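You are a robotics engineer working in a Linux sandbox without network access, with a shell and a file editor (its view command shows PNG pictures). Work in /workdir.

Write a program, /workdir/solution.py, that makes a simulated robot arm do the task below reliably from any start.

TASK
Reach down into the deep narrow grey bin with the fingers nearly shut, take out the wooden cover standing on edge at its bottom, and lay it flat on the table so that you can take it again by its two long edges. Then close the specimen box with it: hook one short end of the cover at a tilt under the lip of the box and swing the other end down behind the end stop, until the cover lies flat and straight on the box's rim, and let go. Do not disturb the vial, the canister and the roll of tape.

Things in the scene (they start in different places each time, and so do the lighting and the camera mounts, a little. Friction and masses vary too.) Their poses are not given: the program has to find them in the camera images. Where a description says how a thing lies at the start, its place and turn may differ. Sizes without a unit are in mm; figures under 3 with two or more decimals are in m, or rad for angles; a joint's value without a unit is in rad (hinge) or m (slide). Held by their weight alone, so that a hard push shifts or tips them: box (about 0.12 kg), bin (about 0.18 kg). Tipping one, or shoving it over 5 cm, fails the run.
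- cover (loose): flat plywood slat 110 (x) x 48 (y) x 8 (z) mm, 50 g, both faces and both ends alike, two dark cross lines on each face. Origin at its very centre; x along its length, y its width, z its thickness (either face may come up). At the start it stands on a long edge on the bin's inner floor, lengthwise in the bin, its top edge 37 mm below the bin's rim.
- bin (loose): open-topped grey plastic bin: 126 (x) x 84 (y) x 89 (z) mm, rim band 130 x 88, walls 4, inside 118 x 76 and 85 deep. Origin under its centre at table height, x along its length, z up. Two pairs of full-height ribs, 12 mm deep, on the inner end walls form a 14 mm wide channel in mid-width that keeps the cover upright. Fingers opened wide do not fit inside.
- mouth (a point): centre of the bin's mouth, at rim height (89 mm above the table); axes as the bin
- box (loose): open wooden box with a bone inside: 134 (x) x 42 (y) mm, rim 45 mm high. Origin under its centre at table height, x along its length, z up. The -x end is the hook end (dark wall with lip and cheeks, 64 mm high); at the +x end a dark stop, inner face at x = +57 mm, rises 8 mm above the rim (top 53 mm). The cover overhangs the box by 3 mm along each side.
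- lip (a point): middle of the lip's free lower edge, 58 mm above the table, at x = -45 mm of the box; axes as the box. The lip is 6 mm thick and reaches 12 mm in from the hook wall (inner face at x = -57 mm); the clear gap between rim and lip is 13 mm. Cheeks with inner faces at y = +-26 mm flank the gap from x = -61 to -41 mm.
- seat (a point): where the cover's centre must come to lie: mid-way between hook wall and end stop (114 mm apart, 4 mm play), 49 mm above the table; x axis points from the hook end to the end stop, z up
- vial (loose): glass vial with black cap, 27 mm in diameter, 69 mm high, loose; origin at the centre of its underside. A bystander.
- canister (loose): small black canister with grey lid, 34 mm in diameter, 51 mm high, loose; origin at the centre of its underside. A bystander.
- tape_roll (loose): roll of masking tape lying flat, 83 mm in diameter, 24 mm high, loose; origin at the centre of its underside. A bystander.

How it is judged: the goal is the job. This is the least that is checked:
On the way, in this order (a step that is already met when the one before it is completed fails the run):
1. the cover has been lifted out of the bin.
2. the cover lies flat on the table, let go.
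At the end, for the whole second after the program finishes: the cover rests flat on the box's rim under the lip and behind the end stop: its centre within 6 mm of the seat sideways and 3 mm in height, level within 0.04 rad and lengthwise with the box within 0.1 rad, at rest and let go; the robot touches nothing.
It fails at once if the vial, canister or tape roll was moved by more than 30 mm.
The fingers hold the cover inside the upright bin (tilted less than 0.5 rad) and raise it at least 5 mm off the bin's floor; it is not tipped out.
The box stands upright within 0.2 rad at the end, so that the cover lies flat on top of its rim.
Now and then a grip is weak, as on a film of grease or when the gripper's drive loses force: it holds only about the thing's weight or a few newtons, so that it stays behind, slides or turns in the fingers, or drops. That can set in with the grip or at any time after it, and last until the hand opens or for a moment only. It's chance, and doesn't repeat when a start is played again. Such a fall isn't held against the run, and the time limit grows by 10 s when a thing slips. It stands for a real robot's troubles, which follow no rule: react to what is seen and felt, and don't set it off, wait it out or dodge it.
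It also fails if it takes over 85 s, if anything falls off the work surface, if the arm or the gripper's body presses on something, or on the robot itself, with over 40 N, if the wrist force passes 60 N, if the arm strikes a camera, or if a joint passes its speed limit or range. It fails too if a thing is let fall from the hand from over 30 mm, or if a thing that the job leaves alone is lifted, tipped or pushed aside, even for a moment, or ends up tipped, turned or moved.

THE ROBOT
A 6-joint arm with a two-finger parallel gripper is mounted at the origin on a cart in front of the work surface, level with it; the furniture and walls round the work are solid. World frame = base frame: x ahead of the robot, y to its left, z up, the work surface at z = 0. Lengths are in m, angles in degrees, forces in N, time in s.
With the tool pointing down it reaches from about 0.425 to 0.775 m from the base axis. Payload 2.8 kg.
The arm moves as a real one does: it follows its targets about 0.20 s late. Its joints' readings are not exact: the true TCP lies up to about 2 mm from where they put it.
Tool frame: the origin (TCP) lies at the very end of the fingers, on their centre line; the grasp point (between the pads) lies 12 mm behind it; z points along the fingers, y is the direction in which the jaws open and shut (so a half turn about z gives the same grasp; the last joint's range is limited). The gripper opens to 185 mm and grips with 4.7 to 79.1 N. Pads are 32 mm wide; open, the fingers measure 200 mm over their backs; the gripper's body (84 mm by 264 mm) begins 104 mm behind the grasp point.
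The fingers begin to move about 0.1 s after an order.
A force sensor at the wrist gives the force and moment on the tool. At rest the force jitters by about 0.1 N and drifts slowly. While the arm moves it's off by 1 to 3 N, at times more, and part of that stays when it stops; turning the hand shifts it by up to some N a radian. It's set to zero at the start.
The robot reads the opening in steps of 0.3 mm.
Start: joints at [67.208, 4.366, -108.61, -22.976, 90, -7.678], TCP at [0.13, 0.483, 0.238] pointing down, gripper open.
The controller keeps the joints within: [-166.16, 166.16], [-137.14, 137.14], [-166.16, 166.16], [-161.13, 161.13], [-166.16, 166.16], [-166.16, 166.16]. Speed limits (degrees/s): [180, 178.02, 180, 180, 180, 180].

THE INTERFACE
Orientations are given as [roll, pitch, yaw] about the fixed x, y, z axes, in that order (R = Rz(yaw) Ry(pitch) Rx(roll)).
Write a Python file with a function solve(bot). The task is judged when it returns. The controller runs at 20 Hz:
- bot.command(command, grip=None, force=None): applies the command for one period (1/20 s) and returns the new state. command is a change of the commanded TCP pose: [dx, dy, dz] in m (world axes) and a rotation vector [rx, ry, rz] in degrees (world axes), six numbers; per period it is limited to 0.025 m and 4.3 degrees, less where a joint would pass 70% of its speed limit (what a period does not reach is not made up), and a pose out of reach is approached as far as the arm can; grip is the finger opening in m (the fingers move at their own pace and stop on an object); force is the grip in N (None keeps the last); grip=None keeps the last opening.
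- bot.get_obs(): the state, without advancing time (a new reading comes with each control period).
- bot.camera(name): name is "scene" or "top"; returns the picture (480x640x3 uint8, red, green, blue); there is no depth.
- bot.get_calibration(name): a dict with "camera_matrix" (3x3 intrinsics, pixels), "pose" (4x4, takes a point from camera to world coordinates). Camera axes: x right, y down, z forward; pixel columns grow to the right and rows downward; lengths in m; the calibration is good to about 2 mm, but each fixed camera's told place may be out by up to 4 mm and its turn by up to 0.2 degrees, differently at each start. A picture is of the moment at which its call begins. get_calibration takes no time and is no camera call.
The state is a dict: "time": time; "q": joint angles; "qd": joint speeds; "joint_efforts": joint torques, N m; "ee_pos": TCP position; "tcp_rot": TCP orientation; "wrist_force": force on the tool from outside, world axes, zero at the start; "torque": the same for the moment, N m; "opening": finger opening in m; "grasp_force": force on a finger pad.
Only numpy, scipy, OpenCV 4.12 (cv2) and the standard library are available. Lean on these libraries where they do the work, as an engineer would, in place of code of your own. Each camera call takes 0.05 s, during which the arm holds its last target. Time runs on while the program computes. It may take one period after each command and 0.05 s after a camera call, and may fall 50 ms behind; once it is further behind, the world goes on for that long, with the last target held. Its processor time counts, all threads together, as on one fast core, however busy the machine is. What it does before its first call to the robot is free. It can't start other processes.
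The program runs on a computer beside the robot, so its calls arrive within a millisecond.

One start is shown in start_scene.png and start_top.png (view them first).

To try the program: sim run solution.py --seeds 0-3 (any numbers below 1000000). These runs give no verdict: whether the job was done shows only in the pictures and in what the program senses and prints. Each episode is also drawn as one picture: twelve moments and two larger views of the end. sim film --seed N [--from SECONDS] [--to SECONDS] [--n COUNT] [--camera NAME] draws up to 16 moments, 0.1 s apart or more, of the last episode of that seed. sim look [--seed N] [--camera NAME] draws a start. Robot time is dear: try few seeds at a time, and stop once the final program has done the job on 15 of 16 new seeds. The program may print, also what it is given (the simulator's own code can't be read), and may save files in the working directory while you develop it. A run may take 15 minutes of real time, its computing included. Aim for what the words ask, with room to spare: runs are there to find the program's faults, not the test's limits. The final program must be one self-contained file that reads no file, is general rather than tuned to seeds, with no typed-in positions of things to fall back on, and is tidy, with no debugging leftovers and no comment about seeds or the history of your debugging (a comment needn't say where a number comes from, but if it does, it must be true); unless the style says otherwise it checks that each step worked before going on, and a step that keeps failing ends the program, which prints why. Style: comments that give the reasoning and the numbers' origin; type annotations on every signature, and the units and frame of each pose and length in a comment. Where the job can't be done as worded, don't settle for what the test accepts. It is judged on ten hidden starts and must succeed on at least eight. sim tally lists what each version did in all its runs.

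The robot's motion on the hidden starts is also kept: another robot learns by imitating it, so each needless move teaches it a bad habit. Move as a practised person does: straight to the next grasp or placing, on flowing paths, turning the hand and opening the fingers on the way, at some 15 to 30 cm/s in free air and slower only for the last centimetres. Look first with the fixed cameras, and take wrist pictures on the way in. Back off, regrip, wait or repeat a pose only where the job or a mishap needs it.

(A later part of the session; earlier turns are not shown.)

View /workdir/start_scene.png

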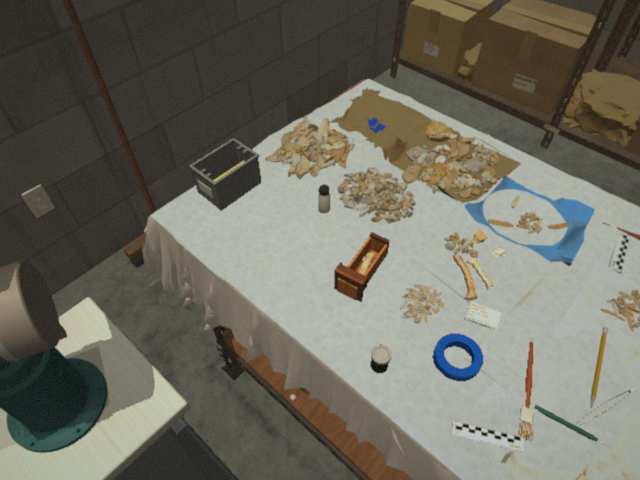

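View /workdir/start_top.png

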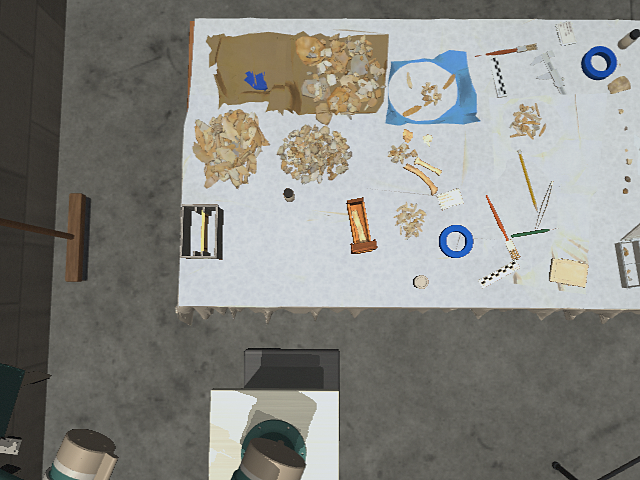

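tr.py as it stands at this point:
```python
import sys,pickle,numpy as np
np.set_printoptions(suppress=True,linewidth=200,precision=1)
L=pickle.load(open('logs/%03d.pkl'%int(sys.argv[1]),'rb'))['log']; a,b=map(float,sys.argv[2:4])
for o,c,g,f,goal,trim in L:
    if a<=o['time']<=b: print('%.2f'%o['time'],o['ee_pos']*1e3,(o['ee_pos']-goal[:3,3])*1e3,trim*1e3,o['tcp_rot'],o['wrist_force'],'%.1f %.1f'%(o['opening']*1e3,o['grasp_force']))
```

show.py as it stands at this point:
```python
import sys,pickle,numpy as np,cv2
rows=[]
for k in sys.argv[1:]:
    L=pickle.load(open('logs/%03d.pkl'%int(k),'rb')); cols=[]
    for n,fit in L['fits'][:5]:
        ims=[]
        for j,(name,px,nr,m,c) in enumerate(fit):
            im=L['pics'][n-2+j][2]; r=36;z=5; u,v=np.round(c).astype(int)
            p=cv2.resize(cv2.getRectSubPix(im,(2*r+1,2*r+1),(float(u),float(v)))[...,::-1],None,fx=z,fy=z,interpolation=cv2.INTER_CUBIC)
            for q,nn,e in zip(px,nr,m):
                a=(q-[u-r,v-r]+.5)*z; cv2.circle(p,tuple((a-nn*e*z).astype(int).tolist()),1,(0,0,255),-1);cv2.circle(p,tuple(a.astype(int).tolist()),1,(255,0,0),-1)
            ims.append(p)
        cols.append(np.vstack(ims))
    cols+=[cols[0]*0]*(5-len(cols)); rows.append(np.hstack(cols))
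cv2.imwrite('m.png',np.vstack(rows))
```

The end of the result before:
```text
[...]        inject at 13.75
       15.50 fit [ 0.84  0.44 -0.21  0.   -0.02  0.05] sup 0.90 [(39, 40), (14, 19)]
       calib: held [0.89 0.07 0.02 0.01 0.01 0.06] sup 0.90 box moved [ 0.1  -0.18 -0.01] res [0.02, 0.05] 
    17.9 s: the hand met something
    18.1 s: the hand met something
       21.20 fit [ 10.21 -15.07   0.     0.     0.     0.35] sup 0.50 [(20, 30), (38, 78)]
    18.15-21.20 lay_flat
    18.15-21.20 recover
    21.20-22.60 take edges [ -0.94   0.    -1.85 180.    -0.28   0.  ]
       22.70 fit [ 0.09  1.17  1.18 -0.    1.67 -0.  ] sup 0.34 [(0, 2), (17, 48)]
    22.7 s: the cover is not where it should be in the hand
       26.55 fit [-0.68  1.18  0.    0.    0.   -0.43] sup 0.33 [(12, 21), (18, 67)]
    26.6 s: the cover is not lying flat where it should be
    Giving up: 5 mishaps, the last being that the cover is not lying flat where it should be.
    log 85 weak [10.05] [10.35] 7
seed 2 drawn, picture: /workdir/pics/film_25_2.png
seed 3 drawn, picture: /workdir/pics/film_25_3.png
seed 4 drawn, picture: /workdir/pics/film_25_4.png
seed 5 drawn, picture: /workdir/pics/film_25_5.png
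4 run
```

```bash
cd /workdir; python3 tr.py 564 5.6 6.3; echo; python3 tr.py 564 15.9 17.1; echo 177;python3 tr.py 177 6.05 6.4; python3 tr.py 177 7.3 8.1; echo 85; python3 tr.py 85 9.9 10.5;echo; python3 tr.py 85 17.3 18.3; python3 show.py 85
```

View /workdir/pics/film_25_4.png

View /workdir/pics/film_25_5.png

```text
5.60 [ 477.3 -212.5   36. ] [ -4.4   2.7 -23.7] [-0.5 -0.  -0.7] [-179.9    0.5  -21.4] [-2.   0.2 -1.4] 7.8 15.0
5.65 [ 477.4 -212.6   42.7] [ -4.3   2.6 -25. ] [-0.4 -0.  -0.6] [-179.9    0.5  -21.4] [-2.2 -0.2 -1.6] 7.8 15.0
5.70 [ 477.8 -212.9   50.2] [ -3.9   2.3 -25.5] [-0.3 -0.  -0.5] [-179.9    0.4  -21.4] [-1.5 -0.6 -0.9] 7.8 15.0
5.75 [ 478.2 -213.1   58. ] [ -3.5   2.1 -25.7] [-0.3 -0.  -0.4] [-179.9    0.4  -21.4] [-1.5 -1.  -0.8] 7.8 15.0
5.80 [ 478.6 -213.3   66. ] [ -3.1   1.9 -25.7] [-0.2 -0.  -0.3] [-179.9    0.3  -21.4] [-1.5 -0.6 -0.3] 10.0 0.0
5.85 [ 478.9 -213.5   74.1] [ -2.8   1.7 -25.6] [-0.2 -0.  -0.2] [-180.     0.3  -21.4] [-2.2 -1.2  0.1] 10.6 0.0
5.90 [ 479.  -213.6   82.1] [ -2.7   1.6 -25.6] [-0.1 -0.  -0.2] [-180.     0.3  -21.4] [-1.6 -1.3  0.1] 10.9 0.0
5.95 [ 479.2 -213.7   90.1] [ -2.5   1.5 -25.6] [-0.1 -0.  -0.2] [-180.     0.2  -21.4] [-2.2 -0.7 -0.5] 10.9 0.0
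6.00 [ 479.3 -213.8   98.1] [ -2.4   1.4 -25.6] [-0.1 -0.  -0.1] [-180.     0.2  -21.4] [-2.  -0.9 -0.2] 10.9 0.0
6.05 [ 479.4 -213.8  106.1] [ -2.4   1.4 -25.6] [-0.1 -0.  -0.1] [-180.     0.2  -21.4] [-2.7 -0.4  0.8] 10.9 0.0
6.10 [ 479.4 -213.8  114.1] [ -2.3   1.4 -25.7] [-0.1 -0.  -0.1] [-180.     0.2  -21.4] [-2.2 -0.5 -0.3] 10.9 0.0
6.15 [ 479.5 -213.9  122.1] [ -2.2   0.5 -25.1] [-0.  -0.  -0.1] [-180.     0.2  -21.4] [-2.   0.1 -0.1] 10.9 0.0
6.20 [ 479.6 -213.9  129.9] [ -2.1  -2.  -23.4] [-0.  -0.  -0.1] [-180.     0.2  -21.4] [-1.4 -0.3 -0.2] 6.9 0.0
6.25 [ 479.7 -213.7  137.5] [ -2.1  -6.8 -20.1] [-0. -0. -0.] [180.    0.1 -21.5] [-2.2 -2.2  0.6] 2.5 0.0
6.30 [ 479.7 -212.3  144.2] [ -2.  -13.2 -15.6] [-0. -0. -0.] [179.7   0.  -21.6] [-1.5 -2.1  0.7] 0.9 0.0

15.92 [483.2   6.2  70.7] [ 1.  -0.7 21.4] [-0. -0. -0.] [160.3  -0.9 -18.7] [-1.6  0.7 -0.4] 7.8 15.0
15.97 [483.    6.3  63.8] [ 0.8 -0.7 19.3] [-0. -0. -0.] [160.2  -0.9 -18.7] [-1.2 -0.9 -0.5] 7.8 15.0
16.02 [482.8   6.3  57.5] [ 0.6 -0.7 17.1] [-0. -0. -0.] [160.2  -0.9 -18.7] [-1.5 -0.9 -0.4] 7.8 15.0
16.07 [482.7   6.3  51.9] [ 0.5 -0.7 15.2] [-0. -0. -0.] [160.2  -0.9 -18.7] [-1.5 -0.  -0.7] 7.8 15.0
16.12 [482.7   6.3  47.1] [ 0.5 -0.7 13.8] [-0. -0. -0.] [160.2  -0.9 -18.7] [-2.2 -0.2 -0.7] 7.8 15.0
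16.17 [482.7   6.3  42.8] [ 0.5 -0.7 13. ] [-0. -0. -0.] [160.2  -0.9 -18.7] [-2.1 -0.4 -0.6] 7.8 15.0
16.22 [482.8   6.3  38.9] [ 0.6 -0.7 12.4] [-0. -0. -0.] [160.2  -0.9 -18.7] [-1.9 -0.5 -0.3] 7.8 15.0
16.27 [483.    6.2  35.3] [ 0.8 -0.7 11.6] [-0. -0. -0.] [160.2  -0.9 -18.7] [-1.5 -0.5 -0.2] 7.8 15.0
16.32 [483.    6.3  31.8] [ 0.8 -0.7 10.3] [-0.1  0.1 -0.2] [160.1  -1.  -18.7] [-1.7 -0.4  0. ] 7.8 15.0
16.37 [482.8   6.5  28.5] [ 0.6 -0.5  8.5] [-0.2  0.2 -0.5] [160.1  -0.9 -18.6] [-1.6 -0.6 -0.1] 7.8 15.0
16.42 [482.5   6.7  25.7] [ 0.4 -0.3  6.3] [-0.3  0.3 -0.7] [160.1  -0.9 -18.6] [-1.6 -0.5 -0.3] 7.8 15.0
16.47 [482.3   6.9  23.4] [ 0.1 -0.   4.3] [-0.4  0.3 -0.9] [160.   -0.9 -18.6] [-1.7 -0.9 -0.7] 7.8 15.0
16.52 [482.4   6.9  22. ] [ 0.2 -0.   3. ] [-0.4  0.3 -1. ] [160.   -0.9 -18.5] [-2.2 -1.   7.1] 7.8 15.0
16.57 [483.1   6.8  21.7] [ 0.9 -0.2  2.7] [-0.4  0.3 -1.1] [159.9  -1.1 -18.5] [-6.4  0.3 16.3] 7.8 15.0
16.62 [483.6   6.8  21.7] [ 1.4 -0.1  2.6] [-0.1  0.  -0.1] [159.9  -1.2 -18.5] [-7.4  0.4 17.1] 8.1 15.0
16.67 [483.7   6.8  21.7] [ 0.7  0.  -0. ] [-0.3  0.  -0.3] [159.9  -1.2 -18.4] [-6.4 -0.4 14.9] 8.1 15.0
16.72 [483.7   6.8  21.7] [ 0.7  0.  -0. ] [-0.5  0.1 -0.5] [159.9  -1.3 -18.4] [-5.9 -0.3 14.2] 7.8 15.0
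16.77 [483.7   6.8  21.7] [ 0.7  0.  -0.1] [-0.7  0.1 -0.6] [159.9  -1.3 -18.4] [-5.6 -0.3 13.2] 7.8 15.0
16.82 [483.7   6.8  21.7] [ 0.6 -0.  -0.1] [-0.8  0.1 -0.7] [159.9  -1.3 -18.4] [-5.4 -0.5 12.4] 7.8 15.0
16.87 [483.7   6.8  21.7] [ 0.6 -0.1 -0.3] [-1.   0.1 -0.7] [159.9  -1.3 -18.4] [-2.8 -0.3 12.8] 7.8 15.0
16.92 [483.7   6.8  21.7] [ 0.5 -0.2 -0.5] [-1.1  0.1 -0.7] [159.9  -1.3 -18.4] [-2.4 -0.5 12.2] 7.8 15.0
16.97 [483.    6.8  21.3] [-0.2 -0.5 -1.1] [-1.2  0.1 -0.7] [159.9  -1.2 -18.4] [-0.6 -0.7  1.9] 10.0 0.0
17.02 [482.    7.2  20.7] [-1.3 -0.6 -2.1] [0.  0.  0.1] [159.9  -1.1 -18.4] [-1.1 -0.3  0.5] 13.4 0.1
17.07 [481.4   7.6  20.5] [-1.6  0.8 -0.9] [0.2 0.  0.3] [160.   -1.  -18.5] [-2.   0.3  0. ] 17.8 0.1
177
6.07 [ 489.7 -205.7  113.9] [ -2.5   1.2 -25.8] [-0.1 -0.  -0.1] [-179.9    0.3  -14.3] [ 1.   3.7 -0.8] 7.8 15.0
6.12 [ 489.8 -205.8  121.9] [ -2.4   0.4 -25.2] [-0.  -0.  -0.1] [-179.9    0.2  -14.3] [ 0.5  3.6 -1. ] 7.8 15.0
6.17 [ 489.9 -205.9  129.8] [ -2.5  -2.1 -23.4] [-0.  -0.  -0.1] [-179.9    0.2  -14.4] [ 0.7  3.7 -1. ] 7.8 15.0
6.22 [ 490.2 -205.6  137.3] [ -2.7  -6.8 -19.8] [-0. -0. -0.] [180.    0.1 -14.6] [1.  3.  0.4] 8.7 0.0
6.27 [ 490.4 -204.1  143.9] [ -3.1 -13.2 -15.1] [-0. -0. -0.] [179.6   0.1 -14.7] [0.  1.5 0.3] 7.8 15.0
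6.32 [ 490.9 -200.7  149.1] [ -3.5 -20.2  -9.6] [-0. -0. -0.] [179.   0. -15.] [-0.   1.5  0.5] 7.8 15.0
6.37 [ 492.2 -195.1  153. ] [ -3.3 -27.   -3.7] [-0. -0. -0.] [178.2  -0.1 -15.2] [-0.7  2.3 -0.6] 7.8 15.0
7.32 [507.  -42.6  78. ] [ 0.8 -1.6 23.3] [-0. -0. -0.] [160.2  -0.4 -19.1] [ 1.7  4.  -0.6] 7.8 15.0
7.37 [506.8 -42.5  70.5] [ 0.7 -1.5 21.5] [-0. -0. -0.] [160.2  -0.4 -19.1] [ 1.2  4.  -1.6] 7.8 15.0
7.42 [506.6 -42.4  63.6] [ 0.5 -1.4 19.4] [-0. -0. -0.] [160.2  -0.3 -19.2] [ 1.1  4.5 -1.8] 7.8 15.0
7.47 [506.4 -42.4  57.3] [ 0.3 -1.4 17.2] [-0. -0. -0.] [160.2  -0.3 -19.2] [ 1.2  4.5 -1.5] 7.8 15.0
7.52 [506.3 -42.4  51.8] [ 0.2 -1.4 15.3] [-0. -0. -0.] [160.1  -0.3 -19.2] [ 0.5  3.9 -1.5] 7.8 15.0
7.57 [506.3 -42.4  47. ] [ 0.2 -1.4 14. ] [-0. -0. -0.] [160.1  -0.3 -19.2] [ 1.   4.  -1.1] 7.8 15.0
7.62 [506.4 -42.4  42.8] [ 0.2 -1.4 13.2] [-0. -0. -0.] [160.1  -0.3 -19.2] [ 0.9  4.2 -1. ] 7.8 15.0
7.67 [506.5 -42.4  38.9] [ 0.4 -1.4 12.6] [-0. -0. -0.] [160.1  -0.4 -19.2] [ 1.3  4.5 -1.2] 7.8 15.0
7.72 [507.1 -42.4  35.6] [ 1.  -1.4 12.2] [-0.1  0.2 -0.2] [160.1  -0.5 -19.1] [-5.1 11.1 22.2] 8.1 15.2
7.77 [509.3 -42.4  34.1] [ 3.1 -1.4 12.7] [-0.1  0.2 -0.2] [160.1  -0.8 -19.1] [-2.2 10.3 25.5] 8.4 16.1
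7.82 [510.1 -41.9  32.8] [ 3.   0.4 -2.8] [-0.4  0.4 -0.5] [160.1  -1.  -19. ] [ 1.4 12.3 26. ] 9.0 16.9
7.87 [510.1 -42.   33. ] [ 3.   0.4 -2.7] [-0.6  0.5 -0.7] [160.1  -1.  -19. ] [ 1.9  4.9 11.7] 9.0 16.1
7.92 [509.6 -42.1  33.5] [ 2.5  0.2 -2.2] [-0.2  0.  -0.1] [160.1  -0.9 -19. ] [1.9 3.4 4.3] 8.7 15.2
7.97 [509.3 -42.1  33.9] [-0.7 -0.1  1. ] [-0.5  0.1 -0.1] [160.1  -0.9 -19.1] [0.8 3.9 1.6] 8.7 14.6
8.02 [509.2 -42.1  33.9] [-0.9 -0.1  0.4] [-0.7  0.1 -0.3] [160.1  -0.9 -19.1] [2.  4.  2.9] 8.7 14.6
8.07 [509.2 -42.   33.9] [-0.9 -0.  -1.2] [-0.8  0.1 -0.4] [160.1  -0.9 -19.1] [2.3 4.  3. ] 8.7 14.6
85
9.90 [507.4   7.9   1.7] [-0.9  0.4 -0.3] [-1.3 -0.7 -1.1] [180.   -0.2 -10.4] [ 3.3 -1.1  1.6] 47.7 35.0
10.05 [507.4   7.9   1.7] [-0.9  0.4 -0.3] [-1.1 -0.7 -1.1] [180.   -0.2 -10.4] [ 2.9 -1.1  0.3] 48.0 2.8
10.10 [507.4   7.9   1.7] [-0.9  0.4 -0.6] [-1.  -0.8 -1. ] [180.   -0.2 -10.4] [ 2.8 -1.1  0.2] 48.0 2.7
10.15 [507.4   7.9   1.7] [-0.9  0.4 -1.3] [-0.9 -0.9 -0.9] [180.   -0.2 -10.4] [ 2.9 -1.1  0.2] 48.0 2.7
10.20 [507.3   7.9   1.6] [-1.   0.4 -3. ] [-0.7 -0.9 -0.8] [180.   -0.1 -10.4] [ 3.5 -1.1  0.6] 48.0 2.7
10.25 [506.4   8.    1.3] [-1.9  0.5 -6.1] [-0.6 -1.  -0.6] [180.    0.  -10.4] [ 2.9 -1.6 -0.7] 48.0 2.7
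10.30 [505.4   8.2   1.9] [-2.9  0.7 -9.8] [-0.4 -1.1 -0.4] [180.    0.2 -10.4] [ 2.8 -1.3 -1.5] 48.0 2.7
10.35 [504.6   8.3   3.9] [ -3.7   0.8 -13.5] [-0.1 -1.2 -0.2] [180.    0.3 -10.3] [ 2.6 -0.9 -1. ] 48.0 2.7
10.40 [504.    8.3   7.3] [ -4.3   0.8 -16.9] [-0.1 -0.9 -0.1] [179.9   0.4 -10.3] [ 1.9 -1.  -1.2] 47.1 0.0
10.45 [504.1   8.3  12.3] [ -4.2   0.8 -19.5] [-0.1 -0.8 -0.1] [179.9   0.4 -10.3] [ 2.1 -0.7 -0.7] 29.0 0.0
10.50 [504.6   8.2  18.4] [ -3.7   0.7 -21.3] [-0.1 -0.6 -0.1] [179.9   0.4 -10.3] [ 2.5 -0.8 -0.4] 11.5 0.0

17.30 [ 451.5 -232.3   54. ] [-2.5 -0.6  1. ] [-0.  -0.8 -0.5] [-179.9   -7.4   -9.8] [ 2.4 -1.1  1.6] 47.7 35.0
17.35 [ 451.5 -232.5   53.4] [-2.3 -0.8  1. ] [ 0.2 -0.7 -0.4] [-179.9   -6.9   -9.8] [ 2.3 -0.9  1.5] 47.7 35.0
17.40 [ 451.6 -232.5   52.9] [-2.2 -0.9  1.1] [ 0.4 -0.6 -0.4] [-179.9   -6.4   -9.8] [ 2.1 -0.7  1.7] 47.7 35.0
17.45 [ 451.7 -232.5   52.3] [-2.  -0.9  1.1] [ 0.7 -0.5 -0.3] [-179.9   -5.8   -9.8] [ 2.2 -0.7  1.5] 47.7 35.0
17.50 [ 451.7 -232.5   51.8] [-1.9 -1.   1.1] [ 0.9 -0.3 -0.3] [-179.9   -5.2   -9.8] [ 2.2 -0.9  1.7] 47.7 35.0
17.55 [ 451.8 -232.5   51.2] [-1.7 -1.   1.2] [ 1.1 -0.2 -0.3] [-179.9   -4.7   -9.8] [ 1.9 -1.4  2. ] 47.7 35.0
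17.60 [ 452.2 -232.7   51. ] [-1.2 -1.2  1.6] [ 1.3 -0.1 -0.2] [-179.9   -4.2   -9.8] [ 0.2 -0.7  7.4] 47.7 35.0
17.65 [ 452.8 -232.9   51. ] [-0.5 -1.4  2.2] [ 1.6  0.1 -0.3] [-180.    -3.7   -9.8] [-0.4 -0.7  8.9] 47.7 35.0
17.70 [ 453.4 -233.1   51. ] [ 0.2 -1.6  2.7] [ 1.7  0.3 -0.4] [180.   -3.2  -9.8] [-0.6 -0.7 11. ] 47.7 35.0
17.75 [ 453.9 -233.3   51. ] [ 0.8 -1.8  3.1] [ 1.7  0.5 -0.6] [180.   -2.7  -9.8] [-0.4 -0.3 11.8] 47.7 35.0
17.80 [ 454.3 -233.4   50.7] [ 1.2 -1.9  3.3] [ 1.6  0.8 -0.8] [179.9  -2.3  -9.8] [-0.9 -0.5 14. ] 47.7 35.0
17.85 [ 454.7 -233.5   50.6] [ 1.6 -2.   3.4] [ 1.4  1.  -1.1] [179.9  -1.9  -9.8] [-1.8 -0.7 16.3] 47.7 35.0
17.90 [ 455.  -233.5   50.5] [ 1.9 -2.   3.3] [-0.2  0.2 -0.2] [179.9  -1.6  -9.8] [-1.6 -0.7 16.9] 47.7 35.0
17.95 [ 455.4 -233.5   50.6] [ 0.7 -0.1 -0. ] [-0.4  0.5 -0.5] [179.9  -1.5  -9.8] [ 1.5 -1.   9.5] 47.7 35.0
18.00 [ 455.4 -233.6   50.7] [ 0.7 -0.1  0.1] [-0.7  0.7 -0.7] [179.9  -1.5  -9.8] [ 1.  -0.7  7.2] 47.7 35.0
18.05 [ 455.4 -233.6   51.1] [ 0.7 -0.2  0.3] [-0.9  0.8 -0.9] [179.8  -1.6  -9.8] [ 2.5 -1.   3.7] 47.7 35.0
18.10 [ 455.2 -233.4   51.2] [0.5 0.  0.3] [-1.1  1.  -1.1] [179.8  -1.8  -9.8] [ 3.  -1.5  0.8] 47.7 35.0
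18.15 [ 454.8 -232.8   51.3] [0.1 0.5 0. ] [-0.1  0.1 -0.2] [179.8  -2.   -9.8] [ 2.3 -1.5 -0.3] 47.7 35.0
18.20 [ 454.1 -232.2   50.9] [-1.2  1.2 -0.3] [-0.2  0.  -0.3] [179.8  -2.   -9.8] [ 1.8 -1.3 -0. ] 47.7 35.0
18.25 [ 453.8 -232.    50.8] [-1.4  1.3 -0.5] [-0.1 -0.1 -0.3] [179.8  -2.   -9.8] [ 2.9 -1.9  0.2] 47.7 35.0
18.30 [ 453.8 -232.    50.8] [-1.4  1.3 -0.6] [ 0.1 -0.3 -0.3] [179.8  -2.   -9.8] [ 2.5 -1.6 -0.2] 47.7 35.0
```

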